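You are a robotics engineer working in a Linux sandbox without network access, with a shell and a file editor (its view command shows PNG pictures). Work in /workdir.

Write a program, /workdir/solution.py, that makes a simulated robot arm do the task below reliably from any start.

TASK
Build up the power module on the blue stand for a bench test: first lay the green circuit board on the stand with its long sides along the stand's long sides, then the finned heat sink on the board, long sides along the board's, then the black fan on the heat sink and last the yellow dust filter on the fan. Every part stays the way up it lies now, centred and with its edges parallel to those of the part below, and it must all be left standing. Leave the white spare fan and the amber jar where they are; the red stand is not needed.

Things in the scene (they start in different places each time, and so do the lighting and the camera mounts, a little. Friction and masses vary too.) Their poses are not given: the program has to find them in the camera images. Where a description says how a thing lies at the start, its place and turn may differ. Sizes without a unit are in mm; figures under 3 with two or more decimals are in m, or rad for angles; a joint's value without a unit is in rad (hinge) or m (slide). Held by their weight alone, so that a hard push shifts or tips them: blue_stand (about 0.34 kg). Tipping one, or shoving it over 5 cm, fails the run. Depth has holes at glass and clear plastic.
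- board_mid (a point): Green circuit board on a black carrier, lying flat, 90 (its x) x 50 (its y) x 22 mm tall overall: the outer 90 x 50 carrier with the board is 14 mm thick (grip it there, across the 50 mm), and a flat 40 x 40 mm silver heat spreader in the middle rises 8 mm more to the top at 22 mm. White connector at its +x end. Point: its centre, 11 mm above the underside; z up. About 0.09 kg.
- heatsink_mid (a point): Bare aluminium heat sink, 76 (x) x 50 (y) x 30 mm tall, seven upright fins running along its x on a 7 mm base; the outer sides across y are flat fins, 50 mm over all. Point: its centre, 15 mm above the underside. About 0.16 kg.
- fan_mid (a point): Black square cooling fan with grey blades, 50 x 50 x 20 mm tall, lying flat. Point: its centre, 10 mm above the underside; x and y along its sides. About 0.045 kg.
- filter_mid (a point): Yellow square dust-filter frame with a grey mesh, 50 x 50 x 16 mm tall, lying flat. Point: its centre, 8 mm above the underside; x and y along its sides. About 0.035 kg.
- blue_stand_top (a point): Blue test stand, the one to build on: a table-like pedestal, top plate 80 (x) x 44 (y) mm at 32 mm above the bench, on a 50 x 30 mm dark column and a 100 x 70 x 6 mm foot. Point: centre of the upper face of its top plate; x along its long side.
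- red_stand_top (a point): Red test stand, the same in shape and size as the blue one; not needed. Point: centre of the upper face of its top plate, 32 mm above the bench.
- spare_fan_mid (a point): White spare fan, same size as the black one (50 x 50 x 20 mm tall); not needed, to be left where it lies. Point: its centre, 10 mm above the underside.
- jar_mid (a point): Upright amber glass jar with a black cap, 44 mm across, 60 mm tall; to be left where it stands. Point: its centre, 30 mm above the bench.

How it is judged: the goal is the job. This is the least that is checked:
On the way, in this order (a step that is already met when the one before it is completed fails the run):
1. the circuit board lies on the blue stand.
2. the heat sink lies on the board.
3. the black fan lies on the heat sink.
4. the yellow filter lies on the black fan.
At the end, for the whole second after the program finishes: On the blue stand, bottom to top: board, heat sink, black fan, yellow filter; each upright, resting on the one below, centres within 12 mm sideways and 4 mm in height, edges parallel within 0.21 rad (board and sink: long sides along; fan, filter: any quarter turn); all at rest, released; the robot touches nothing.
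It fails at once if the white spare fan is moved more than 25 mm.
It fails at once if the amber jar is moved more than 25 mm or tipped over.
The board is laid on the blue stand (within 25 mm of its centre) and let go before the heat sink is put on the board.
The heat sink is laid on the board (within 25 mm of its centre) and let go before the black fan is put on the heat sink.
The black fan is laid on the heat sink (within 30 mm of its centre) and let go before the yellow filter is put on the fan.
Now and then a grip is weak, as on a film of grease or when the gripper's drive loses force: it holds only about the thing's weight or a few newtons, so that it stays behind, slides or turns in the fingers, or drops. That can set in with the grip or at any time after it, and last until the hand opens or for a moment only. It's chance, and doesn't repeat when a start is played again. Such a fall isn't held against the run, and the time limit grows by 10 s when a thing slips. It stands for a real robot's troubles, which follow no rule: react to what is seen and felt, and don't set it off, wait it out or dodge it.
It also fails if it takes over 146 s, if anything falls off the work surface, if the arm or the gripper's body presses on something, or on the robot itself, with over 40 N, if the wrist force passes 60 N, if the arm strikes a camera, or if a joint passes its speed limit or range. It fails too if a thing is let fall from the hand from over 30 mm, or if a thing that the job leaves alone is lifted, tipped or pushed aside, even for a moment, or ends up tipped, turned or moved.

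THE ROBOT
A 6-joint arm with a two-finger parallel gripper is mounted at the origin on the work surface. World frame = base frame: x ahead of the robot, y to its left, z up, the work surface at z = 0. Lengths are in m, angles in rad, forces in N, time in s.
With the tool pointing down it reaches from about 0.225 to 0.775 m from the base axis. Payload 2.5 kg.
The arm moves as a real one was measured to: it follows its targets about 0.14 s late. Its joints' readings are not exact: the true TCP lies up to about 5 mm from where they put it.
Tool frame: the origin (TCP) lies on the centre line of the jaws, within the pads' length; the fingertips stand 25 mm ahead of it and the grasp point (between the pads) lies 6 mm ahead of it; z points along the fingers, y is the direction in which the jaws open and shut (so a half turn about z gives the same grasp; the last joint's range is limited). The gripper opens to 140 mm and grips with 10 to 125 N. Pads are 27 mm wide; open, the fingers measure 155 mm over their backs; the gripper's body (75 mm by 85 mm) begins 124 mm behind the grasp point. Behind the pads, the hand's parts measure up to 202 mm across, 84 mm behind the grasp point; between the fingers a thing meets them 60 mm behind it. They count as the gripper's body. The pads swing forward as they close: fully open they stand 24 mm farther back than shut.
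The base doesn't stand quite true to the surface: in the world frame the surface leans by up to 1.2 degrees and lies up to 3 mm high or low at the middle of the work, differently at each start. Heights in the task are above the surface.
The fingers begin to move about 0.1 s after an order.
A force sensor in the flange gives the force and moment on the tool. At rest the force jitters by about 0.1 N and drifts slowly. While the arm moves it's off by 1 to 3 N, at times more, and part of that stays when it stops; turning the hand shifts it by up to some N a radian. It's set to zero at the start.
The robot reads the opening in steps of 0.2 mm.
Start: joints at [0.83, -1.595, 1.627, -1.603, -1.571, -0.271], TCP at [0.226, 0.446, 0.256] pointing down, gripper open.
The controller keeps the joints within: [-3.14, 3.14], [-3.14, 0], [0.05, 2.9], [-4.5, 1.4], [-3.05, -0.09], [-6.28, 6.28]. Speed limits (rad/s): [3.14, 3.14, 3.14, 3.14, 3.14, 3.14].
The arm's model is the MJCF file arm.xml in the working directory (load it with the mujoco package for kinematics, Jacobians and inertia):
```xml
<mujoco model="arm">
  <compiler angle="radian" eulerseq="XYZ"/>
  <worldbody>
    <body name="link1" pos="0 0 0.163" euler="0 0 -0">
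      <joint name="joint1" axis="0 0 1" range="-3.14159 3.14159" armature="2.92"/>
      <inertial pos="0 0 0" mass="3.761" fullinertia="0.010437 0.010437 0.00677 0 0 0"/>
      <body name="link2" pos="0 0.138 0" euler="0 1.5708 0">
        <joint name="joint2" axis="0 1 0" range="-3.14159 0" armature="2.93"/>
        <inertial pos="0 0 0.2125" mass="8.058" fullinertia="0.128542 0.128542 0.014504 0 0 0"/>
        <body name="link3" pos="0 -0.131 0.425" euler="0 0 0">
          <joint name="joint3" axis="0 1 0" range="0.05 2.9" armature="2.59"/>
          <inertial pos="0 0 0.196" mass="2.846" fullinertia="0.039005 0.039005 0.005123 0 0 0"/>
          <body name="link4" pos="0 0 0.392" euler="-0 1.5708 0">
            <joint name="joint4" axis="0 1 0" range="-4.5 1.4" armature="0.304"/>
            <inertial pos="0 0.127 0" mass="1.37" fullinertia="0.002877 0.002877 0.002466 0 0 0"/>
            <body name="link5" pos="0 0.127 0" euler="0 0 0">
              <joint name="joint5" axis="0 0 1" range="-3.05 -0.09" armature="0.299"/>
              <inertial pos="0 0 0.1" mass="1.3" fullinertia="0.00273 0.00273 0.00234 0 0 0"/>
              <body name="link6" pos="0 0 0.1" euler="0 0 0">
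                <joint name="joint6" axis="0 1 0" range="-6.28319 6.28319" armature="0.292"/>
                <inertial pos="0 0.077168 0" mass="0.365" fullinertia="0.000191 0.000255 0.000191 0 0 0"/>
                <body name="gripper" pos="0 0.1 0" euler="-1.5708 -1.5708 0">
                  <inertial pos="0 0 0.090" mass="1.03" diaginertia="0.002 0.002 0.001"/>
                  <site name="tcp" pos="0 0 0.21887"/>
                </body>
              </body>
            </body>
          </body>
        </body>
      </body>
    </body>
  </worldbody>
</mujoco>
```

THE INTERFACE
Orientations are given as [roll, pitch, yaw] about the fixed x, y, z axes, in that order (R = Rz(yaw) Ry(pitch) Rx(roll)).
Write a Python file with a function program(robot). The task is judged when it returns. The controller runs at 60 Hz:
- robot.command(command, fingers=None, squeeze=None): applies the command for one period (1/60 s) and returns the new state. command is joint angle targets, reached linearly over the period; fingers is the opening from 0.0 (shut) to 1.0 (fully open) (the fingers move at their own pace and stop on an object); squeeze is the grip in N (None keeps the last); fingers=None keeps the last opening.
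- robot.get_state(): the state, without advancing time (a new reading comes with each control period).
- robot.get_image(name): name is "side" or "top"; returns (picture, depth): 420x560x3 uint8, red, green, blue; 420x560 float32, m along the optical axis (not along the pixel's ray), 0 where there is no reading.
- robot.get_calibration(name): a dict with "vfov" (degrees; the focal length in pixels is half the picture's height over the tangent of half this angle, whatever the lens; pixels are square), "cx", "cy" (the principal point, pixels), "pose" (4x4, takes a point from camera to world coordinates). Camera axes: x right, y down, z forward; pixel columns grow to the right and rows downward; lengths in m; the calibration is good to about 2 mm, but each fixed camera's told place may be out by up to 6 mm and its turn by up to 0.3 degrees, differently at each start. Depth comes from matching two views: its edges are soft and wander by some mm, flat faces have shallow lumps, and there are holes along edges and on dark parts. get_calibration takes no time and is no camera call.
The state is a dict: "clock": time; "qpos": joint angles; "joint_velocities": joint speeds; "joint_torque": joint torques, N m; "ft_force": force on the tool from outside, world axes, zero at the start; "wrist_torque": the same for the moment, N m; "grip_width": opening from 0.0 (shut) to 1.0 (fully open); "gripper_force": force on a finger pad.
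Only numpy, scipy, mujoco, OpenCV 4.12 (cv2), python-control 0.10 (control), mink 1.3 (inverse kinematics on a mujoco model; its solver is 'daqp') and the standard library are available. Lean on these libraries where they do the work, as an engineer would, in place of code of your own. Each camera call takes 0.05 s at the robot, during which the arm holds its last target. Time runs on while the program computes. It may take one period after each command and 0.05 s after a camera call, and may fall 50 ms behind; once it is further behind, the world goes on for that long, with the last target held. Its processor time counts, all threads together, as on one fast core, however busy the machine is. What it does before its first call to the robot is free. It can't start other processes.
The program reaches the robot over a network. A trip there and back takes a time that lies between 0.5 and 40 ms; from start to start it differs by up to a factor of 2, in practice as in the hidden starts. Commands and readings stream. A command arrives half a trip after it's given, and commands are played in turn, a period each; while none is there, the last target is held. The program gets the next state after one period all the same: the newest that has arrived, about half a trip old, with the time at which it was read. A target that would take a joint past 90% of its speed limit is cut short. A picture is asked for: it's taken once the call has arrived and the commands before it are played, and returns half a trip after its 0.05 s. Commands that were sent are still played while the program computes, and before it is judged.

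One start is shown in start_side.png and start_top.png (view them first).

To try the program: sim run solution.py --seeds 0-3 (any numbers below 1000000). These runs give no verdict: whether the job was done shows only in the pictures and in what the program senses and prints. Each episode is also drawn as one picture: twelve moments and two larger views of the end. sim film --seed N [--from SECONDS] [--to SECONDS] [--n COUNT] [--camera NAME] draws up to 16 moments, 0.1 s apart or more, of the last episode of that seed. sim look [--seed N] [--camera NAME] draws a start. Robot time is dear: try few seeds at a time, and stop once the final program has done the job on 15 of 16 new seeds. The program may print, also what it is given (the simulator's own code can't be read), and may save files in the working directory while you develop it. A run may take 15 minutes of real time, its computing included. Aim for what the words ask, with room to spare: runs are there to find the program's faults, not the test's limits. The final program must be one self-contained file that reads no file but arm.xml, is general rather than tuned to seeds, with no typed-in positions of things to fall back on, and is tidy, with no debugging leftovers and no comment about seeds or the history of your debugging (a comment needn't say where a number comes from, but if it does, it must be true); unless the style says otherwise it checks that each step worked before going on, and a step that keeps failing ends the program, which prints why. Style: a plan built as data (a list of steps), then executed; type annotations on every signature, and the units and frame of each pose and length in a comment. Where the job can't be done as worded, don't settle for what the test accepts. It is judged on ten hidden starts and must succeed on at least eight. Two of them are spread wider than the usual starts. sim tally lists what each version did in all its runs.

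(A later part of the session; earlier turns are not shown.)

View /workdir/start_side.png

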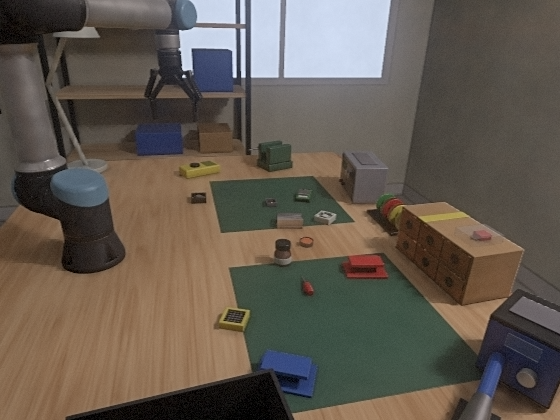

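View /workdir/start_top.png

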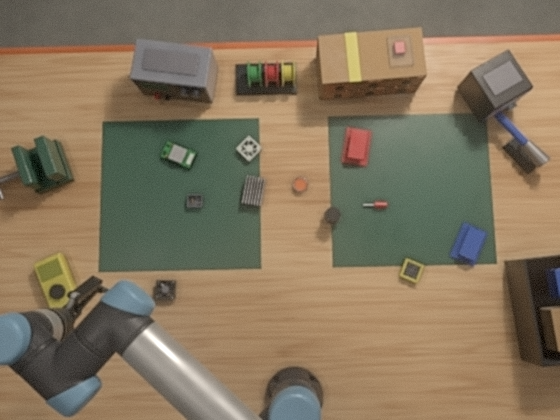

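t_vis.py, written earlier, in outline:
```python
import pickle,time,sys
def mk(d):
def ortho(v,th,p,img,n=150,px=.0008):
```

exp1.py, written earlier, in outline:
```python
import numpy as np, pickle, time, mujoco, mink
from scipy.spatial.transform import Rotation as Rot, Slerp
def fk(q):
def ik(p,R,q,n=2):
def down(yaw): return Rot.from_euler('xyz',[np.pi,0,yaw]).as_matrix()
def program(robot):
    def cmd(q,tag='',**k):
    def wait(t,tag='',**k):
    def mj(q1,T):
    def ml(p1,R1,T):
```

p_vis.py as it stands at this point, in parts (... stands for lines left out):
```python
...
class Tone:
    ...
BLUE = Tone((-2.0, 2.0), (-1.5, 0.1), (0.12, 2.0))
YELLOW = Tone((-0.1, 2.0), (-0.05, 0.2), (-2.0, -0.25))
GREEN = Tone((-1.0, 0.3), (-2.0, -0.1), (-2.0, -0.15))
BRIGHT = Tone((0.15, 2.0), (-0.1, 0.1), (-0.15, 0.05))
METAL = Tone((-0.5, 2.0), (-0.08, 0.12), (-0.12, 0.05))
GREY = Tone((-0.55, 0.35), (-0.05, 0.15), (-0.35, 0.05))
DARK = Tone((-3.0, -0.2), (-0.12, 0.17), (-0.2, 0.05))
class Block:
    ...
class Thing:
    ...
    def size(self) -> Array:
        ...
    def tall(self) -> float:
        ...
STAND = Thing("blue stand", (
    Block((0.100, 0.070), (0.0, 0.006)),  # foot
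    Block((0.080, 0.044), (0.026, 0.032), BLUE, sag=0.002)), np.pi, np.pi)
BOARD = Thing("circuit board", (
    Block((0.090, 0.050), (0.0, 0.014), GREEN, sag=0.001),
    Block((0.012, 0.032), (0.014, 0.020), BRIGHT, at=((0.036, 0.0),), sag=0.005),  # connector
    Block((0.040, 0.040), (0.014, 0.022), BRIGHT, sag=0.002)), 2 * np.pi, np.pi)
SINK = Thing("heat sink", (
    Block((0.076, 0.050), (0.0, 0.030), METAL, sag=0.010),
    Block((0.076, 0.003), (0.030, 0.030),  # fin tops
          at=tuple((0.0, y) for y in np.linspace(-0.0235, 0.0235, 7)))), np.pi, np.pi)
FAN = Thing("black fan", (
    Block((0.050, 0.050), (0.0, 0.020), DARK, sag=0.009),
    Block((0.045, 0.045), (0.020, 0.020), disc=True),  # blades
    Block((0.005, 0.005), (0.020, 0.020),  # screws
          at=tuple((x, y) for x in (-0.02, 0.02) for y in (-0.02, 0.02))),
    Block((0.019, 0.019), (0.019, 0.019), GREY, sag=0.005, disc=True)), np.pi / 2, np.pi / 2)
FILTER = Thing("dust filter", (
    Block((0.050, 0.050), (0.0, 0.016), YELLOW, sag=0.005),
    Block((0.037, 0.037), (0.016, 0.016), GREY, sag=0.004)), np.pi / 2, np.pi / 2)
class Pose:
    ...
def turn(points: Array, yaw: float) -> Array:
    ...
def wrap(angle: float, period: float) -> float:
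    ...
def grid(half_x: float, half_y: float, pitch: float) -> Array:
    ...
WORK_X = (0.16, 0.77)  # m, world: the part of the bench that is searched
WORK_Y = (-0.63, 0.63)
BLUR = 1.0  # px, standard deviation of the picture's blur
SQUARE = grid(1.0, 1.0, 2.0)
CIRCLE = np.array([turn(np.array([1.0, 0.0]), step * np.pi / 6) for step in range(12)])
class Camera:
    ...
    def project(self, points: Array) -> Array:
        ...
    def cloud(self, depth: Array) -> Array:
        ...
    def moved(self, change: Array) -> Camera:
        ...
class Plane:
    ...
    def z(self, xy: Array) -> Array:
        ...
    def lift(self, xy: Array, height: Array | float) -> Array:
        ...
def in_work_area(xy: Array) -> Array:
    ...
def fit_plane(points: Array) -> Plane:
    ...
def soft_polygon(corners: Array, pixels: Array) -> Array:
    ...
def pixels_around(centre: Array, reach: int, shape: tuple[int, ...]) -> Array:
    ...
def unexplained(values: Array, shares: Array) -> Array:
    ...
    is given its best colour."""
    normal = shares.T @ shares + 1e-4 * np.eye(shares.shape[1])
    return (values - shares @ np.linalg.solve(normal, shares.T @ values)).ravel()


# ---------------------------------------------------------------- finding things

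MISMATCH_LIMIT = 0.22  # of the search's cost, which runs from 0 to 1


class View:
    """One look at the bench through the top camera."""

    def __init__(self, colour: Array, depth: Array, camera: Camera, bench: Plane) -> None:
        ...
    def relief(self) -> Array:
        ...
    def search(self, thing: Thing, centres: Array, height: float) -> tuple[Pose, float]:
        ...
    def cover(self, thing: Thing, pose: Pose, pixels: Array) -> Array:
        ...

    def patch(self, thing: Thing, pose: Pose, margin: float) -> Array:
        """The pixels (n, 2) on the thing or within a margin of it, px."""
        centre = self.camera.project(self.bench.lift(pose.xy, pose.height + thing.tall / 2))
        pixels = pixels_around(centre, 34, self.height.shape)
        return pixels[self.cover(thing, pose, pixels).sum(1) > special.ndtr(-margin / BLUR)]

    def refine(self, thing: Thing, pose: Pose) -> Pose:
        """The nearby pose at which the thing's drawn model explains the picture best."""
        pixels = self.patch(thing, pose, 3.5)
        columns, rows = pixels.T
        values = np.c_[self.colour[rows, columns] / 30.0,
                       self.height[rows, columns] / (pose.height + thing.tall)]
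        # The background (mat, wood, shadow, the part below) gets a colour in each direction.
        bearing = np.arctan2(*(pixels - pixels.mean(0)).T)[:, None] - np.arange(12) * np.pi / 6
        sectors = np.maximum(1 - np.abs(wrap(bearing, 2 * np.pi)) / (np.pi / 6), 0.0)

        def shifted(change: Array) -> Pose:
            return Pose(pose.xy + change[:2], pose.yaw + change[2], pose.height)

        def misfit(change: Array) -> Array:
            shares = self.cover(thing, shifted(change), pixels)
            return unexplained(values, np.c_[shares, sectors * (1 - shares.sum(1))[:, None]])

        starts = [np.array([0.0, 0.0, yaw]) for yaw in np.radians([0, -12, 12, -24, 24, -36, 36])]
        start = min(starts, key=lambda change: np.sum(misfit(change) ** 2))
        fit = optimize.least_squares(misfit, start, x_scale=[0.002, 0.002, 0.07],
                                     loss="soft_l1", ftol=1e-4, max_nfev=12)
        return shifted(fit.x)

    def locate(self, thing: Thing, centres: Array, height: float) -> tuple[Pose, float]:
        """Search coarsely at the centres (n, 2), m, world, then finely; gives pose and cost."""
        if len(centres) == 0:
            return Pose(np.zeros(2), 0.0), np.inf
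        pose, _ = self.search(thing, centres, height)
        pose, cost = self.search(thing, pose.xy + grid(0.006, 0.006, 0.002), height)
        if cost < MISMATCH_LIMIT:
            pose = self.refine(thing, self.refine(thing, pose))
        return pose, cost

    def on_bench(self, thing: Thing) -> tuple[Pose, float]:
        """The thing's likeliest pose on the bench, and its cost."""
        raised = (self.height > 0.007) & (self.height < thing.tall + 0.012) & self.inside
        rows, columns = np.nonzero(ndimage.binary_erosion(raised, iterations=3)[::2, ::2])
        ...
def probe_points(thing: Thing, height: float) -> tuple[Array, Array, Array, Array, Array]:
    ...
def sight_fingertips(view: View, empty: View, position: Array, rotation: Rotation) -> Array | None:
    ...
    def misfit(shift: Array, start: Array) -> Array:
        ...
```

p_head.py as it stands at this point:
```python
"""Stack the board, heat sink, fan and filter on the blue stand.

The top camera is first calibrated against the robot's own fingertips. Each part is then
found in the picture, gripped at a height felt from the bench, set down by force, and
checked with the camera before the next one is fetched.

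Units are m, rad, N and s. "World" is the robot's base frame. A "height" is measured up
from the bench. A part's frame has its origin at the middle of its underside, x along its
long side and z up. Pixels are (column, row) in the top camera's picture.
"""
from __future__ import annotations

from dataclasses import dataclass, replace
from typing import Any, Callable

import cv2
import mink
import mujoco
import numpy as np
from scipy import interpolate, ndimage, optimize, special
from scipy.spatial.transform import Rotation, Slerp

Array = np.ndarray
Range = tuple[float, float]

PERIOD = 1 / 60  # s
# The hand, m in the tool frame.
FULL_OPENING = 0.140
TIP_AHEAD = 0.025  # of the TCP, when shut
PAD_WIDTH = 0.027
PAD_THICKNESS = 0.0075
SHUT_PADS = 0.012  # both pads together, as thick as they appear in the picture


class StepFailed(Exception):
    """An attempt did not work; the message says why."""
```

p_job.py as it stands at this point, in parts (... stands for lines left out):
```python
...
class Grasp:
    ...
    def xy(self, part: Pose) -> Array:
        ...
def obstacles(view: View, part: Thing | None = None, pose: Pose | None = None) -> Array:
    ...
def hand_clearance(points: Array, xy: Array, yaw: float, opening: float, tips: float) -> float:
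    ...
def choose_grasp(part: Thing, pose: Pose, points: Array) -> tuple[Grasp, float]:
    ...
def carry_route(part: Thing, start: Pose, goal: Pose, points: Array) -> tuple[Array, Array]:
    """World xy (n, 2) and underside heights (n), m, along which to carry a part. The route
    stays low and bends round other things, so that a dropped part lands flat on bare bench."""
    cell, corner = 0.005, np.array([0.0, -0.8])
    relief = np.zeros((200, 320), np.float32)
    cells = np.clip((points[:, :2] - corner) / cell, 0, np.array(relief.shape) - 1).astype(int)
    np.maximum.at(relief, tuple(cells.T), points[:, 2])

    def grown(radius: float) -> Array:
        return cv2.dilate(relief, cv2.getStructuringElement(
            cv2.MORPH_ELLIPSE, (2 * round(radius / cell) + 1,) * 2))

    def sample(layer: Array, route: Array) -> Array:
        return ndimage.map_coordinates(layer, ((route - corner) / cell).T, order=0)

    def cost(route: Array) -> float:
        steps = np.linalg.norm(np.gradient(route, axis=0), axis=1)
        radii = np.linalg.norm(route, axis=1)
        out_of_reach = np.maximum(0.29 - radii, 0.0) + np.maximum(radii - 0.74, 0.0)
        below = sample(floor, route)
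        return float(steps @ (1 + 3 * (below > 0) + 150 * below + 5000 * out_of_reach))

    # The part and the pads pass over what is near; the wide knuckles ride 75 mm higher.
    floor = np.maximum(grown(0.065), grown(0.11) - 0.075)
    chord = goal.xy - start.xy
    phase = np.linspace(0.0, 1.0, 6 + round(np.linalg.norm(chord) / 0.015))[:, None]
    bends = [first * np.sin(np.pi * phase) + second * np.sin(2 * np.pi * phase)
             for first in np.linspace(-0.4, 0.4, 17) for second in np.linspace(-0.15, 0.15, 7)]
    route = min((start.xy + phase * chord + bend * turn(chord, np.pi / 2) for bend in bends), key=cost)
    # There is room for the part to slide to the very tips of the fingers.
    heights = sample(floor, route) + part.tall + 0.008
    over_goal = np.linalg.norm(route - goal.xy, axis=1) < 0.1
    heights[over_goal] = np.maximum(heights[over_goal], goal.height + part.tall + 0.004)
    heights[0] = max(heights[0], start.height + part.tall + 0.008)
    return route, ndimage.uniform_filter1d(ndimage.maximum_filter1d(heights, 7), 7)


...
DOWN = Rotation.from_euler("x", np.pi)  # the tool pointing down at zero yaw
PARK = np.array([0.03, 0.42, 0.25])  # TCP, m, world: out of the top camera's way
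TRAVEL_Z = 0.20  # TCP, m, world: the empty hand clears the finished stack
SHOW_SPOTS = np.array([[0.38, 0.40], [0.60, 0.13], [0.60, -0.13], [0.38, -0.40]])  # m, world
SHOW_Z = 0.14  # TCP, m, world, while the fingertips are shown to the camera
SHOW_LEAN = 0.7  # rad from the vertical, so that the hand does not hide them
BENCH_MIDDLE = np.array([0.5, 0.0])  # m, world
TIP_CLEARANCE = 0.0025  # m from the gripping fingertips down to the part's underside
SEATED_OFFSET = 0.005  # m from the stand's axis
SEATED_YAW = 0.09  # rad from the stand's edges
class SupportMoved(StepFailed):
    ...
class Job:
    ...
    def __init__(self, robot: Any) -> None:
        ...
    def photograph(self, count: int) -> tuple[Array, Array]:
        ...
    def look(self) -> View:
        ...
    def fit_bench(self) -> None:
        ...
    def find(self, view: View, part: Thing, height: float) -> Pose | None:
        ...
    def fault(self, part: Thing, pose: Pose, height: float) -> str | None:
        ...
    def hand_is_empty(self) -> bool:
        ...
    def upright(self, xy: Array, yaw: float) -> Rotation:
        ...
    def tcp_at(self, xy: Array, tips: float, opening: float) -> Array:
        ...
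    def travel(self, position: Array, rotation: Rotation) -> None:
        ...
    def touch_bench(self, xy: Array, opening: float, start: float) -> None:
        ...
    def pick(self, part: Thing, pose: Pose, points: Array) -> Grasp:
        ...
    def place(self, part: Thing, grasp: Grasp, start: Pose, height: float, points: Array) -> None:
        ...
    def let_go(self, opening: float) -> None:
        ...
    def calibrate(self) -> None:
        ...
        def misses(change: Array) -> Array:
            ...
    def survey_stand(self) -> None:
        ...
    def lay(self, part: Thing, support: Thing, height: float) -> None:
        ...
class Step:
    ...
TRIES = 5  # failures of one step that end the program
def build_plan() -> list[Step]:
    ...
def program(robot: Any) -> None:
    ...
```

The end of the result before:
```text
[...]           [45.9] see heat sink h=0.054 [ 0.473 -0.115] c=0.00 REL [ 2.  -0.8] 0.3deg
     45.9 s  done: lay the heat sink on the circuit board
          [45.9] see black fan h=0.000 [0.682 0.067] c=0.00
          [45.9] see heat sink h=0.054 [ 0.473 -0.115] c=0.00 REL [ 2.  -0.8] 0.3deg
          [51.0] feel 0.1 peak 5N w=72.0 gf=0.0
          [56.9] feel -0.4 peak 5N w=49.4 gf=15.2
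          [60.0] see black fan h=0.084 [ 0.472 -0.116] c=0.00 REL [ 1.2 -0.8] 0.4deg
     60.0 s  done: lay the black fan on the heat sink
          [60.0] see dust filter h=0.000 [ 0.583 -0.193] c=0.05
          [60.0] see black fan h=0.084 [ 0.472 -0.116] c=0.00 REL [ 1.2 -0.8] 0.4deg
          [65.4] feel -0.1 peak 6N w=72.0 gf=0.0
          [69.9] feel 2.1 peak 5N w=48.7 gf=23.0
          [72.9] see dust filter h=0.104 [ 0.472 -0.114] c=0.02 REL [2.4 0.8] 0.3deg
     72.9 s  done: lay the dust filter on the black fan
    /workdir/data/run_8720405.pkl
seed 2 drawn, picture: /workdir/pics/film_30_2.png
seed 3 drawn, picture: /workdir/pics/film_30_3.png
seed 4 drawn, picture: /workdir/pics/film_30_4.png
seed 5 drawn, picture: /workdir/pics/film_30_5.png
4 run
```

```bash
cd /workdir; cat > a6.py <<'E'
from t_vis import *
import glob
files=sys.argv[2:] or sorted(glob.glob('data/run_*'))
th,h={'b':(BOARD,.032),'s':(SINK,.054),'f':(FAN,.084),'d':(FILTER,.104)}[sys.argv[1]]
tiles=[]
for f in files:
    R=pickle.load(open(f,'rb'))
    if R['stand'] is None: continue
    cam=Camera(**R['cam']); bench=Plane(**R['bench']); st=Pose(**R['stand'])
    for lk in R['looks']:
        v=View(lk['colour'].astype(np.float32),lk['depth'],cam,bench); p,c=v.locate(th,st.xy+grid(.02,.02,.005),h)
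        if c<MISMATCH_LIMIT:
            print(f,round(lk['t']),round(c,2),(turn(p.xy-st.xy,-st.yaw)*1e3).round(1),np.degrees(wrap(p.yaw-st.yaw,th.fit_period)).round(1))
            p=Pose(p.xy,st.yaw+wrap(p.yaw-st.yaw,th.fit_period),h)
            tiles.append(outl(ortho(v,th,p,v.colour),th))
while len(tiles)%6: tiles.append(tiles[0]*0)
cv2.imwrite('pics/v.png',cv2.resize(np.vstack([np.hstack(tiles[i:i+6]) for i in range(0,len(tiles),6)]),None,fx=2,fy=2))
E
python a6.py s
cat > lg.py <<'E'
import pickle,sys,numpy as np
from exp1 import fk
L=pickle.load(open(sys.argv[1],'rb'))['log']; a,b,n=float(sys.argv[2]),float(sys.argv[3]),int(sys.argv[4])
np.set_printoptions(precision=2,suppress=True,linewidth=200)
for l in L[(L[:,0]>a)&(L[:,0]<b)][::n]: print(f'{l[0]:.2f}',(fk(l[7:13])[0]*1e3).round(1),l[13:16].round(1),l[16:19],f'w {l[19]:.1f} gf {l[20]:.1f}')
E
python lg.py data/run_8751395.pkl 92 99 8;  python lg.py data/run_8720405.pkl 65.5 70.2 8
```

View /workdir/pics/v.png

```text
data/run_8508756.pkl 52 0.0 [-4.6  1.4] 0.0
data/run_8720405.pkl 46 0.0 [ 2.  -0.8] 0.3
data/run_8725368.pkl 44 0.02 [ 0.5 -0.9] -0.1
data/run_8727528.pkl 45 0.04 [ 4.9 -0. ] 0.3
data/run_8727528.pkl 55 0.04 [ 4.9 -0. ] 0.3
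data/run_8751395.pkl 47 0.0 [-6.3 -3.1] -0.0
data/run_8751395.pkl 60 0.0 [ 5.3 -2.9] -0.4
data/run_8751395.pkl 73 0.0 [-4.9 -2.9] -1.1
data/run_8751395.pkl 86 0.01 [ 4.3 -3. ] -0.8
92.01 [ 275.2 -332.9   10.3] [-1.1 -1.9 -0.6] [-0.01  0.05 -0.  ] w 72.0 gf 0.0
92.14 [ 275.2 -332.9   11.6] [-1.3 -2.1 -0.4] [-0.01  0.05 -0.01] w 72.0 gf 0.0
92.28 [ 275.2 -333.    14.3] [-1.2 -1.2 -0.4] [ 0.    0.07 -0.  ] w 72.0 gf 0.0
92.41 [ 275.2 -333.    15.3] [-1.  -1.2 -0.6] [-0.01  0.06  0.01] w 62.0 gf 0.0
92.54 [ 275.2 -333.1   15.5] [-0.6 -1.6  0.1] [-0.12 -0.02 -0.  ] w 49.4 gf 15.5
92.67 [ 275.2 -333.1   15.5] [-0.7 -1.5 -0.7] [-0.07  0.01 -0.01] w 49.4 gf 15.5
92.81 [ 275.  -332.8   18.3] [-0.9 -1.2 -2.4] [-0.01  0.04  0.  ] w 49.4 gf 15.4
92.94 [ 275.1 -332.9   29.5] [-1.2 -1.9 -0.8] [-0.01  0.05  0.  ] w 49.4 gf 15.4
93.08 [ 275.2 -333.2   40.2] [-0.2 -2.1  0.1] [-0.01  0.04 -0.01] w 49.4 gf 15.4
93.21 [ 275.2 -333.    43.1] [-1.3 -2.1 -0.9] [-0.03  0.06 -0.  ] w 49.4 gf 15.4
93.34 [ 275.6 -332.2   43.5] [-1.4 -2.1 -1.4] [-0.05  0.07 -0.01] w 49.4 gf 15.1
93.47 [ 277.3 -329.3   43.6] [-2.3 -2.  -1.2] [-0.05  0.09 -0.01] w 49.8 gf 3.9
93.61 [ 281.  -323.1   43.7] [-1.7 -2.2 -0.3] [-0.07  0.08 -0.01] w 48.7 gf 22.6
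93.74 [ 287.4 -312.4   43.9] [-0.8 -2.8 -0.7] [-0.09  0.09 -0.  ] w 48.7 gf 22.6
93.88 [ 296.8 -296.8   44.2] [-2.4 -1.8 -0.8] [-0.09  0.09 -0.  ] w 48.7 gf 22.6
94.01 [ 309.2 -276.    44.6] [-0.2 -1.7 -1.2] [-0.09  0.09 -0.01] w 48.7 gf 22.6
94.14 [ 324.3 -249.8   45. ] [-1.  -1.2 -0.7] [-0.08  0.08 -0.01] w 48.7 gf 22.6
94.28 [ 341.7 -218.7   45.6] [-1.8 -2.5 -0.4] [-0.07  0.07 -0.01] w 48.7 gf 22.6
94.41 [ 360.2 -182.7   46.6] [-0.6 -1.2 -1. ] [-0.07  0.06 -0.01] w 48.7 gf 22.6
94.54 [ 379.1 -142.6   52.7] [-0.7 -1.7  0.3] [-0.07  0.01 -0.01] w 48.7 gf 22.6
94.67 [397.1 -99.2  61.2] [ 0.1 -0.7 -0.3] [-0.05  0.01 -0.01] w 48.7 gf 22.6
94.81 [412.8 -52.9  65. ] [-0.7 -2.5  0.8] [-0.04  0.   -0.02] w 48.7 gf 22.6
94.94 [425.5  -4.8  66.1] [-0.1 -2.4 -1.6] [-0.03 -0.   -0.02] w 48.7 gf 22.6
95.08 [434.9  43.9  66.1] [-0.4 -1.4  0.8] [-0.01 -0.01 -0.01] w 48.7 gf 22.6
95.21 [440.8  92.   60.7] [ 0.2 -1.8 -0.5] [ 0.01 -0.   -0.01] w 48.7 gf 22.6
95.34 [443.  138.2  58.5] [ 1.5 -0.3 -5.2] [ 0.01  0.05 -0.  ] w 48.7 gf 22.6
95.47 [444.5 181.4  83.2] [-0.  -2.2 -2.5] [ 0.03 -0.   -0.01] w 48.7 gf 22.6
95.61 [444.3 220.6 113.7] [-0.4 -1.4  0.4] [ 0.04  0.03 -0.01] w 48.7 gf 22.6
95.74 [442.8 254.7 128. ] [ 1.2 -1.  -1.3] [ 0.04  0.05 -0.01] w 48.7 gf 22.6
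95.88 [440.8 282.8 130.1] [-0.4 -0.2 -0.3] [ 0.06  0.04 -0.01] w 48.7 gf 22.6
96.01 [439.2 305.1 130.4] [-0.3 -0.7 -1. ] [ 0.06  0.05 -0.01] w 48.7 gf 22.6
96.14 [438.  321.3 130.5] [-0.6 -0.9 -0.6] [ 0.05  0.05 -0.  ] w 48.7 gf 22.6
96.28 [437.3 331.9 130.6] [ 0.4 -0.7 -1.2] [ 0.03  0.05 -0.01] w 48.7 gf 22.6
96.41 [436.9 337.8 130.5] [ 0.5 -0.1 -0.8] [0.03 0.06 0.01] w 48.7 gf 22.6
96.54 [436.7 340.1 130.5] [ 0.1 -1.3 -1.1] [ 0.01  0.05 -0.01] w 48.7 gf 22.6
96.67 [436.7 340.6 130.3] [-0.2 -1.2 -0.6] [-0.02  0.05 -0.02] w 48.7 gf 22.6
96.81 [436.7 340.7 128.4] [ 0.4 -1.2 -0.5] [-0.02  0.05 -0.01] w 48.7 gf 22.6
96.94 [436.6 340.7 126.5] [ 0.4 -1.1 -0.3] [-0.02  0.04 -0.01] w 48.7 gf 22.6
97.08 [436.6 340.7 126.1] [ 0.4 -1.3 -0.4] [-0.02  0.03 -0.01] w 48.7 gf 22.6
97.21 [436.7 340.7 125.1] [-0.1 -1.  -0.7] [-0.02  0.05 -0.01] w 48.7 gf 22.6
97.34 [436.7 340.7 123.6] [ 0.1 -1.2 -1. ] [-0.02  0.05 -0.01] w 48.7 gf 22.6
97.47 [436.6 340.7 122. ] [-0.1 -0.5 -0.3] [-0.02  0.05 -0.01] w 48.7 gf 22.6
97.61 [436.6 340.7 120.4] [ 0.2 -0.1 -0.5] [-0.01  0.05  0.  ] w 48.7 gf 22.6
97.74 [436.6 340.7 118.8] [ 0.6 -0.8 -0.2] [-0.02  0.04 -0.01] w 48.7 gf 22.6
97.88 [436.6 340.7 117.2] [ 0.9 -0.7 -0.7] [-0.02  0.04 -0.  ] w 48.7 gf 22.6
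98.01 [436.6 340.7 115.6] [ 0.6 -0.4 -0.1] [-0.01  0.03  0.  ] w 48.7 gf 22.6
98.14 [436.6 340.7 114. ] [ 0.7 -1.1 -0.7] [-0.01  0.04 -0.  ] w 48.7 gf 22.6
98.28 [436.6 340.7 112.4] [ 0.8 -1.  -1. ] [-0.02  0.04  0.  ] w 48.7 gf 22.6
98.41 [436.7 340.7 111.6] [-1.1 -1.3  5. ] [-0.34  0.67  0.01] w 48.7 gf 23.1
98.54 [436.7 340.7 112. ] [ 0.2 -0.9 -0.7] [-0.01  0.04 -0.  ] w 48.7 gf 22.6
98.67 [436.7 340.7 111.8] [ 0.3 -0.5 -0.4] [-0.01  0.04  0.01] w 58.7 gf 0.0
98.81 [436.7 340.7 111.8] [ 0.3 -0.8 -0.4] [-0.02  0.03 -0.  ] w 72.0 gf 0.0
98.94 [436.7 340.7 111.8] [ 0.1 -0.9 -0.5] [ 0.    0.04 -0.01] w 72.0 gf 0.0
65.51 [ 582.7 -193.8   14.9] [ 3.1 -1.1  0.3] [-0.09 -0.16 -0.1 ] w 72.0 gf 0.0
65.64 [ 582.6 -193.8   16.4] [ 2.2 -1.6 -0.1] [-0.09 -0.13 -0.09] w 72.0 gf 0.0
65.78 [ 582.7 -193.8   19.1] [ 2.3 -1.5  0.5] [-0.1  -0.14 -0.1 ] w 72.0 gf 0.0
65.91 [ 582.7 -193.8   19.9] [ 2.7 -1.2 -0.1] [-0.09 -0.15 -0.09] w 58.0 gf 0.0
66.04 [ 582.8 -193.9   20. ] [ 2.6 -0.9  0.6] [-0.08 -0.2  -0.1 ] w 49.2 gf 15.3
66.17 [ 582.7 -193.8   20. ] [ 2.6 -1.3  0.2] [-0.1 -0.2 -0.1] w 49.2 gf 15.2
66.31 [ 582.5 -193.7   21.6] [ 3.2 -1.  -1.5] [-0.11 -0.17 -0.11] w 49.2 gf 15.2
66.44 [ 582.5 -193.7   30.1] [ 1.3 -1.2 -1. ] [-0.12 -0.12 -0.08] w 49.2 gf 15.2
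66.58 [ 582.6 -193.8   47.7] [ 2.8 -2.3 -1.2] [-0.14 -0.14 -0.08] w 49.2 gf 15.2
66.71 [ 582.8 -193.9   71.9] [ 3.5 -1.2 -1.1] [-0.14 -0.17 -0.09] w 49.8 gf 3.5
66.84 [ 582.9 -193.9   97.1] [ 2.4 -0.8 -0.7] [-0.1  -0.13 -0.08] w 48.7 gf 23.0
66.97 [ 582.9 -194.   117.3] [ 3.2 -1.5 -0.2] [-0.12 -0.13 -0.08] w 48.7 gf 23.0
67.11 [ 582.9 -193.9  128.6] [ 1.7 -1.6 -0.7] [-0.14 -0.14 -0.09] w 48.7 gf 23.0
67.24 [ 582.7 -193.8  132. ] [ 2.6 -1.6 -0.6] [-0.17 -0.16 -0.07] w 48.7 gf 23.0
67.38 [ 577.8 -189.3  132.6] [ 4.4 -2.9 -0.8] [-0.34 -0.38 -0.11] w 48.7 gf 23.0
67.51 [ 557.7 -171.2  140.5] [ 3.8 -2.1 -0.8] [-0.25 -0.36 -0.11] w 48.7 gf 23.0
67.64 [ 523.4 -145.6  146.2] [ 3.1 -1.9  1.4] [-0.08 -0.16 -0.13] w 48.7 gf 23.0
67.78 [ 490.  -126.2  147.3] [ 1.  -1.7 -0.3] [-0.07  0.07 -0.17] w 48.7 gf 23.0
67.91 [ 474.2 -117.9  147.3] [ 2.2 -2.6 -0.3] [-0.11 -0.02 -0.16] w 48.7 gf 23.0
68.04 [ 471.1 -116.4  146.5] [ 2.7 -3.  -0.2] [-0.19 -0.13 -0.15] w 48.7 gf 23.0
68.17 [ 470.6 -116.1  143.2] [ 2.5 -3.4 -0.2] [-0.19 -0.16 -0.15] w 48.7 gf 23.0
68.31 [ 470.4 -116.1  141.1] [ 2.5 -3.1 -0.2] [-0.17 -0.15 -0.15] w 48.7 gf 23.0
68.44 [ 470.5 -116.1  140.6] [ 2.5 -2.9  0.1] [-0.18 -0.14 -0.13] w 48.7 gf 23.0
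68.58 [ 470.5 -116.1  139.5] [ 1.7 -2.4  0.1] [-0.17 -0.11 -0.12] w 48.7 gf 23.0
68.71 [ 470.4 -116.1  138. ] [ 1.7 -2.5  0.1] [-0.19 -0.11 -0.12] w 48.7 gf 23.0
68.84 [ 470.4 -116.1  136.4] [ 2.2 -2.6  0.6] [-0.15 -0.15 -0.14] w 48.7 gf 23.0
68.97 [ 470.5 -116.1  134.8] [ 2.2 -2.7  0.1] [-0.18 -0.13 -0.12] w 48.7 gf 23.0
69.11 [ 470.4 -116.1  133.2] [ 2.  -2.3  0.2] [-0.16 -0.14 -0.12] w 48.7 gf 23.0
69.24 [ 470.5 -116.1  131.6] [ 2.2 -2.8 -0.4] [-0.17 -0.14 -0.14] w 48.7 gf 23.0
69.38 [ 470.4 -116.1  130. ] [ 2.5 -2.8 -0.2] [-0.17 -0.14 -0.14] w 48.7 gf 23.0
69.51 [ 470.4 -116.1  128.5] [ 2.6 -3.1 -0.5] [-0.21 -0.14 -0.15] w 48.7 gf 23.0
69.64 [ 470.4 -116.1  127.7] [ 2.6 -2.8 -0.4] [-0.2  -0.15 -0.16] w 48.7 gf 23.0
69.78 [ 470.5 -116.1  127.3] [ 1.8 -2.2  4.5] [ 0.05  0.37 -0.14] w 48.7 gf 23.4
69.91 [ 470.5 -116.1  127.9] [ 2.3 -3.1 -0.4] [-0.21 -0.15 -0.16] w 48.7 gf 23.0
70.04 [ 470.4 -116.1  127.5] [ 2.3 -2.8 -0.2] [-0.19 -0.12 -0.15] w 51.1 gf 0.0
70.17 [ 470.5 -116.1  127.5] [ 2.5 -3.  -0. ] [-0.19 -0.12 -0.14] w 72.0 gf 0.0
```

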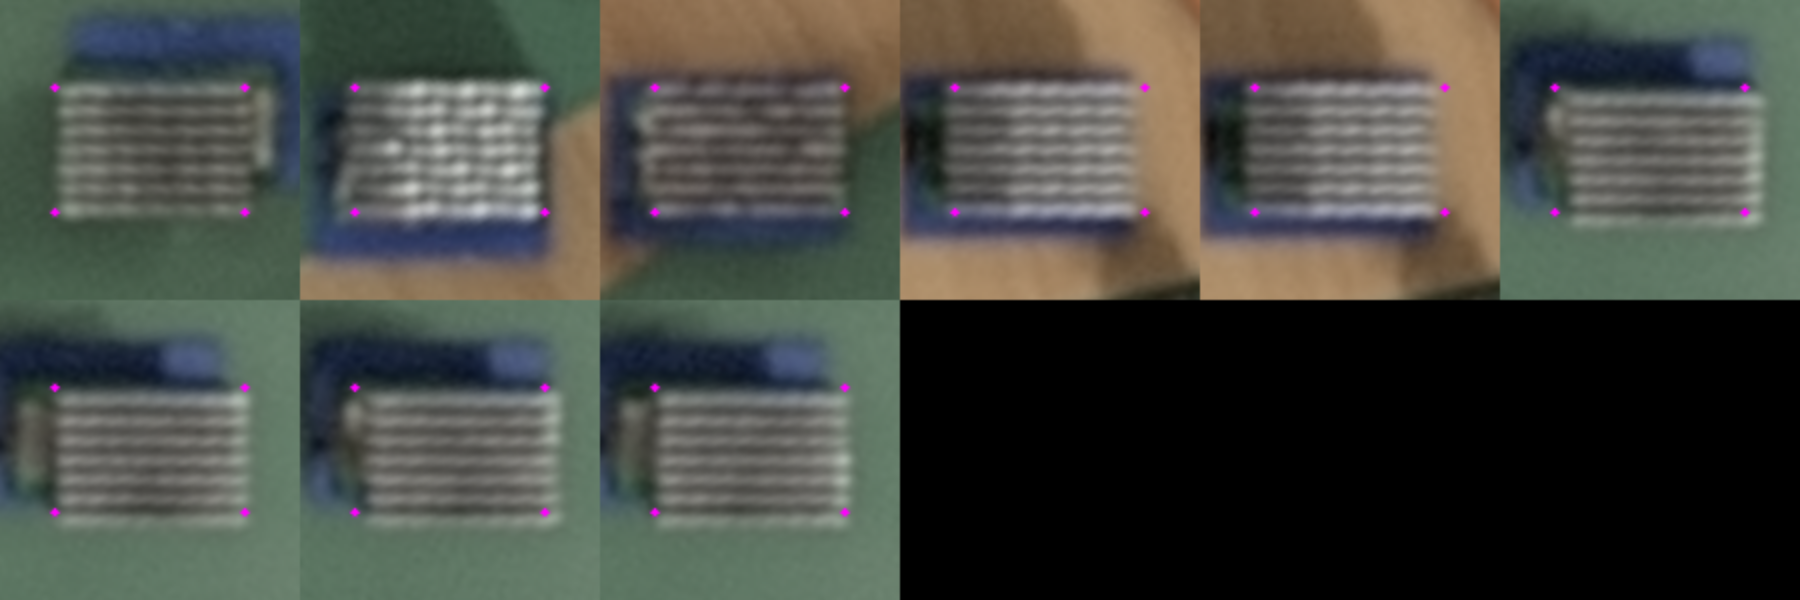

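```bash
cd /workdir; python - <<'E'
s=open('p_vis.py').read()
a=s.index("    def refine(self"); b=s.index("    def locate(self")
s=s[:a]+'''    def refine(self, thing: Thing, pose: Pose) -> Pose:
        """The nearby pose at which the thing's drawn model explains the picture best."""
        pixels = self.patch(thing, pose, 4.0)
        columns, rows = pixels.T
        values = np.c_[self.height[rows, columns] / (pose.height + thing.tall) * WH,
                       np.log(self.colour[rows, columns].mean(1) + 30.0) * WL,
                       self.features[rows, columns, 2:] * WC]
        # Reflections and shadows vary slowly, so most of each pixel's neighbourhood is taken off.
        tree = spatial.KDTree(pixels)
        near = tree.sparse_distance_matrix(tree, RAD, output_type="coo_matrix").tocsr()
        near.data[:] = 1.0
        sharpen = sparse.eye_array(len(pixels)) - sparse.diags_array(HP / near.sum(1).A1) @ near
        values = sharpen @ values
        # The background (mat, wood, shadow, the part below) gets a colour in each direction.
        bearing = np.arctan2(*(pixels - pixels.mean(0)).T)[:, None] - np.arange(12) * np.pi / 6
        sectors = np.maximum(1 - np.abs(wrap(bearing, 2 * np.pi)) / (np.pi / 6), 0.0)

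        def shifted(change: Array) -> Pose:
            return Pose(pose.xy + turn(change[:2], pose.yaw), pose.yaw + change[2], pose.height)

        def misfit(change: Array) -> Array:
            shares = self.cover(thing, shifted(change), pixels)
            return unexplained(values, sharpen @ np.c_[shares, sectors * (1 - shares.sum(1))[:, None]])

        starts = [np.array([0.0, y, yaw]) for y in (0,-.002,.002,-.004,.004) for yaw in np.radians([0, -5, 5])]
        starts += [np.array([0.0, 0.0, yaw]) for yaw in np.radians([-12, 12, -24, 24, -36, 36])]
        starts.sort(key=lambda change: np.sum(misfit(change) ** 2))
        fits = [optimize.least_squares(misfit, start, x_scale=[0.002, 0.002, 0.07],
                                     loss="soft_l1", ftol=1e-4, max_nfev=12) for start in starts[:NS]]
        return shifted(min(fits,key=lambda f:f.cost).x)

'''+s[b:]
s=s.replace("MISMATCH_LIMIT =","WH,WL,WC,HP,RAD,NS=1,4,10,.8,3,3\nMISMATCH_LIMIT =")
open('p_vis.py','w').write(s)
s=open('p_head.py').read().replace("optimize, special","optimize, sparse, spatial, special"); open('p_head.py','w').write(s)
E
cat > a7.py <<'E'
import t_vis as T, pickle, glob, numpy as np, time
from t_vis import *
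cases=[]
for f in sorted(glob.glob('data/run_*')):
    R=pickle.load(open(f,'rb'))
    if R['stand'] is None: continue
    cam=Camera(**R['cam']); bench=Plane(**R['bench']); st=Pose(**R['stand'])
    for lk in R['looks']:
        v=View(lk['colour'].astype(np.float32),lk['depth'],cam,bench); p,c=v.search(SINK,st.xy+grid(.02,.02,.005),.054)
        if c<.15: cases.append((v,st))
np.set_printoptions(precision=1,suppress=True,linewidth=220)
for P in [(1,4,10,0,3,3),(1,4,10,.8,3,3),(1,4,10,.8,3,1),(1,4,10,.95,3,3),(3,4,10,.8,3,3),(6,4,10,.8,3,3),(3,8,10,.9,2,3),(3,4,5,.8,3,3),(0,4,5,.9,3,3),(3,4,20,.9,3,3)]:
    T.WH,T.WL,T.WC,T.HP,T.RAD,T.NS=P; o=[]; t0=time.time()
    for v,st in cases:
        p,c=v.locate(SINK,st.xy+grid(.02,.02,.005),.054); o.append(np.r_[turn(p.xy-st.xy,-st.yaw)*1e3,np.degrees(wrap(p.yaw-st.yaw,np.pi))])
    o=np.array(o).T; print(P,o[0],o[1],o[2],round((time.time()-t0)/len(cases),2))
E
OMP_NUM_THREADS=1 OPENBLAS_NUM_THREADS=1 python a7.py
```

```text
(1, 4, 10, 0, 3, 3) [-0.5  0.3 -1.6  0.1  0.2 -2.4  5.3 -2.5  4.6] [ 1.4 -1.  -1.2 -0.3 -0.3  1.   1.1  1.1  1. ] [-0.3  0.2 -0.2  0.4  0.4  0.5  0.2 -0.4 -0.2] 0.28
(1, 4, 10, 0.8, 3, 3) [-2.4 -1.1 -1.7 -0.8 -0.8 -1.5  6.1 -0.3  5.4] [ 1.4 -1.  -0.9 -0.1 -0.1  1.   1.1  1.1  1. ] [-0.1  0.3 -0.   0.4  0.4  0.2 -0.2 -0.9 -0.5] 0.34
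(1, 4, 10, 0.8, 3, 1) [-2.4 -1.  -1.7 -0.8 -0.8 -1.5  6.1 -0.5  5.4] [ 1.4 -1.  -0.9 -0.1 -0.1  1.   1.1  1.1  1. ] [-0.1  0.3 -0.   0.4  0.4  0.2 -0.2 -0.9 -0.5] 0.14
(1, 4, 10, 0.95, 3, 3) [-2.6 -1.4 -1.8 -1.4 -1.4 -0.9  6.2  0.3  5.4] [ 1.4 -1.  -0.9 -0.1 -0.1  1.   1.1  1.1  1.1] [-0.1  0.3 -0.1  0.4  0.4  0.1 -0.1 -0.9 -0.5] 0.31
(3, 4, 10, 0.8, 3, 3) [-2.7 -1.1 -1.3 -1.1 -1.1 -1.   6.2 -0.1  5.4] [ 1.3 -1.  -1.  -0.1 -0.2  1.   1.1  1.1  1. ] [-0.1  0.3 -0.1  0.4  0.4  0.1 -0.2 -0.9 -0.6] 0.29
(6, 4, 10, 0.8, 3, 3) [-2.9 -1.  -0.7 -1.9 -2.1 -0.3  6.3  0.1  5.4] [ 1.3 -0.9 -1.  -0.1 -0.2  0.9  1.   1.   0.9] [ 0.   0.2 -0.1  0.3  0.4 -0.  -0.2 -1.  -0.7] 0.29
(3, 8, 10, 0.9, 2, 3) [-3.1 -0.4 -0.9  0.9  0.8 -0.5  6.2  0.2  5.3] [ 1.4 -0.9 -0.9 -0.1 -0.1  1.1  1.2  1.1  1.1] [-0.   0.4 -0.   0.3  0.3 -0.  -0.3 -1.1 -0.7] 0.26
(3, 4, 5, 0.8, 3, 3) [-3.2 -0.5 -0.7 -0.2 -0.1 -0.3  6.2  0.4  5.4] [ 1.4 -0.9 -0.9 -0.1 -0.1  1.   1.1  1.1  1. ] [-0.   0.4 -0.   0.3  0.3 -0.1 -0.3 -1.1 -0.7] 0.27
(0, 4, 5, 0.9, 3, 3) [-3.  -0.9 -1.1  0.6  0.6 -0.4  6.2  0.5  5.4] [ 1.4 -1.  -0.9 -0.1 -0.1  1.   1.1  1.1  1.1] [-0.1  0.4 -0.   0.3  0.3  0.  -0.2 -1.  -0.6] 0.29
(3, 4, 20, 0.9, 3, 3) [-2.2 -1.9 -2.1 -4.2 -4.4 -2.6  6.2 -0.7  5.6] [ 1.3 -1.  -1.  -0.3 -0.3  0.9  1.   1.   1. ] [-0.3  0.2 -0.2  0.6  0.5  0.5  0.1 -0.6 -0.3] 0.35
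```

```bash
cd /workdir; python - <<'E'
s=open('p_vis.py').read()
s=s.replace("WH,WL,WC,HP,RAD,NS=1,4,10,.8,3,3\n","")
s=s.replace('''        values = np.c_[self.height[rows, columns] / (pose.height + thing.tall) * WH,
                       np.log(self.colour[rows, columns].mean(1) + 30.0) * WL,
                       self.features[rows, columns, 2:] * WC]
''','''        values = np.c_[2 * self.height[rows, columns] / (pose.height + thing.tall),
                       5 * np.log(self.colour[rows, columns].mean(1) + 30.0),
                       6 * self.features[rows, columns, 2:]]
''')
s=s.replace('''        near = tree.sparse_distance_matrix(tree, RAD, output_type="coo_matrix").tocsr()
''','''        near = sparse.csr_array(tree.sparse_distance_matrix(tree, 3.0, output_type="coo_matrix"))
''').replace("HP / near.sum(1).A1","0.85 / near.sum(1)")
a=s.index("        starts = [np.array([0.0, y, yaw])"); b=s.index("    def locate(self")
s=s[:a]+'''        # Fins and screws make false minima, so start from the best of several shifts and turns.
        starts = [(0.0, y, yaw) for y in np.linspace(-0.004, 0.004, 5) for yaw in (-0.08, 0.0, 0.08)]
        starts += [(0.0, 0.0, yaw) for yaw in (-0.6, -0.4, -0.2, 0.2, 0.4, 0.6)]
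        start = min(np.array(starts), key=lambda change: np.sum(misfit(change) ** 2))
        fit = optimize.least_squares(misfit, start, x_scale=[0.002, 0.002, 0.07],
                                     loss="soft_l1", ftol=1e-4, max_nfev=12)
        return shifted(fit.x)

'''+s[b:]
open('p_vis.py','w').write(s)
s=open('p_job.py').read()
s=s.replace("ndimage.uniform_filter1d(ndimage.maximum_filter1d(heights, 7), 7)","ndimage.gaussian_filter1d(ndimage.maximum_filter1d(heights, 11), 2.5, radius=5)")
open('p_job.py','w').write(s)
E
export OMP_NUM_THREADS=1 OPENBLAS_NUM_THREADS=1; for k in b f d; do python a6.py $k; done; python t_vis.py
```

View /workdir/pics/v.png

```text
data/run_8508756.pkl 32 0.05 [-2.4  0.1] 0.6
data/run_8720405.pkl 31 0.07 [-0.3  0.2] -0.3
data/run_8725368.pkl 29 0.07 [ 0.9 -3. ] -1.9
data/run_8727528.pkl 30 0.1 [-1.2  0.4] -2.2
data/run_8751395.pkl 33 0.05 [1.1 1.1] 0.9
data/run_8508756.pkl 66 0.0 [-2.1 -2.5] 0.6
data/run_8720405.pkl 60 0.0 [1.2 0.2] -0.1
data/run_8725368.pkl 57 0.1 [-0.5 -2.1] 0.9
data/run_8727528.pkl 68 0.04 [ 1.3 -4.3] 0.7
data/run_8751395.pkl 101 0.0 [-4.3 -3. ] 8.1
data/run_8508756.pkl 80 0.04 [-0.  -0.1] 0.3
data/run_8720405.pkl 73 0.02 [2.2 0.8] 0.2
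data/run_8725368.pkl 71 0.02 [ 1.1 -0.5] 0.5
data/run_8727528.pkl 82 0.04 [0.4 0.1] 1.0
data/run_8751395.pkl 114 0.0 [1.6 0.7] 0.8
0 view 0.06 | 0.01/0.42 0.18s | 0.00/0.44 0.21s | 0.02/0.31 0.20s | 0.00/0.14 0.12s | 0.02/0.30 0.07s
1 view 0.05 | 0.00/0.43 0.21s | 0.03/0.31 0.25s | 0.00/0.22 0.22s | 0.01/0.34 0.12s | 0.00/0.31 0.07s
2 view 0.03 | 0.02/0.41 0.20s | 0.11/0.51 0.24s | 0.00/0.27 0.20s | 0.00/0.40 0.11s | 0.01/0.31 0.08s
3 view 0.04 | 0.01/0.42 0.19s | 0.04/0.33 0.25s | 0.01/0.22 0.21s | 0.00/0.36 0.11s | 0.00/0.33 0.07s
4 view 0.04 | 0.00/0.40 0.21s | 0.00/0.34 0.27s | 0.00/0.30 0.21s | 0.01/0.32 0.12s | 0.00/0.22 0.08s
5 view 0.04 | 0.01/0.40 0.19s | 0.00/0.42 0.25s | 0.00/0.24 0.20s | 0.00/0.29 0.12s | 0.02/0.31 0.07s
6 view 0.04 | 0.01/0.43 0.18s | 0.02/0.34 0.21s | 0.00/0.27 0.21s | 0.01/0.35 0.11s | 0.00/0.31 0.07s
7 view 0.04 | 0.03/0.48 0.19s | 0.01/0.41 0.25s | 0.00/0.29 0.21s | 0.01/0.40 0.12s | 0.01/0.27 0.09s
8 view 0.04 | 0.01/0.40 0.19s | 0.04/0.55 0.23s | 0.01/0.21 0.20s | 0.00/0.40 0.11s | 0.02/0.32 0.08s
9 view 0.03 | 0.01/0.47 0.19s | 0.01/0.41 0.25s | 0.00/0.28 0.21s | 0.01/0.35 0.11s | 0.00/0.31 0.07s
10 view 0.04 | 0.03/0.49 0.19s | 0.01/0.35 0.23s | 0.00/0.22 0.20s | 0.00/0.37 0.11s | 0.01/0.25 0.07s
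11 view 0.03 | 0.01/0.44 0.18s | 0.04/0.33 0.24s | 0.01/0.28 0.20s | 0.01/0.35 0.12s | 0.04/0.30 0.09s
12 view 0.04 | 0.01/0.47 0.20s | 0.00/0.45 0.26s | 0.21/0.30 0.27s | 0.00/0.39 0.10s | 0.03/0.35 0.07s
13 view 0.04 | 0.00/0.44 0.18s | 0.09/0.37 0.24s | 0.00/0.27 0.21s | 0.00/0.34 0.11s | 0.02/0.31 0.06s
14 view 0.04 | 0.00/0.42 0.17s | 0.01/0.37 0.24s | 0.01/0.27 0.22s | 0.00/0.38 0.12s | 0.00/0.34 0.07s
15 view 0.04 | 0.00/0.41 0.18s | 0.07/0.39 0.24s | 0.09/0.26 0.20s | 0.00/0.29 0.11s | 0.01/0.24 0.07s
16 view 0.03 | 0.00/0.42 0.20s | 0.02/0.35 0.23s | 0.00/0.18 0.23s | 0.00/0.33 0.10s | 0.01/0.28 0.07s
17 view 0.04 | 0.00/0.46 0.19s | 0.06/0.30 0.23s | 0.01/0.18 0.21s | 0.00/0.35 0.11s | 0.01/0.22 0.07s
18 view 0.04 | 0.02/0.49 0.17s | 0.00/0.41 0.22s | 0.01/0.30 0.18s | 0.03/0.30 0.11s | 0.00/0.31 0.06s
19 view 0.03 | 0.02/0.46 0.16s | 0.05/0.45 0.21s | 0.00/0.22 0.18s | 0.00/0.35 0.11s | 0.00/0.28 0.06s
```

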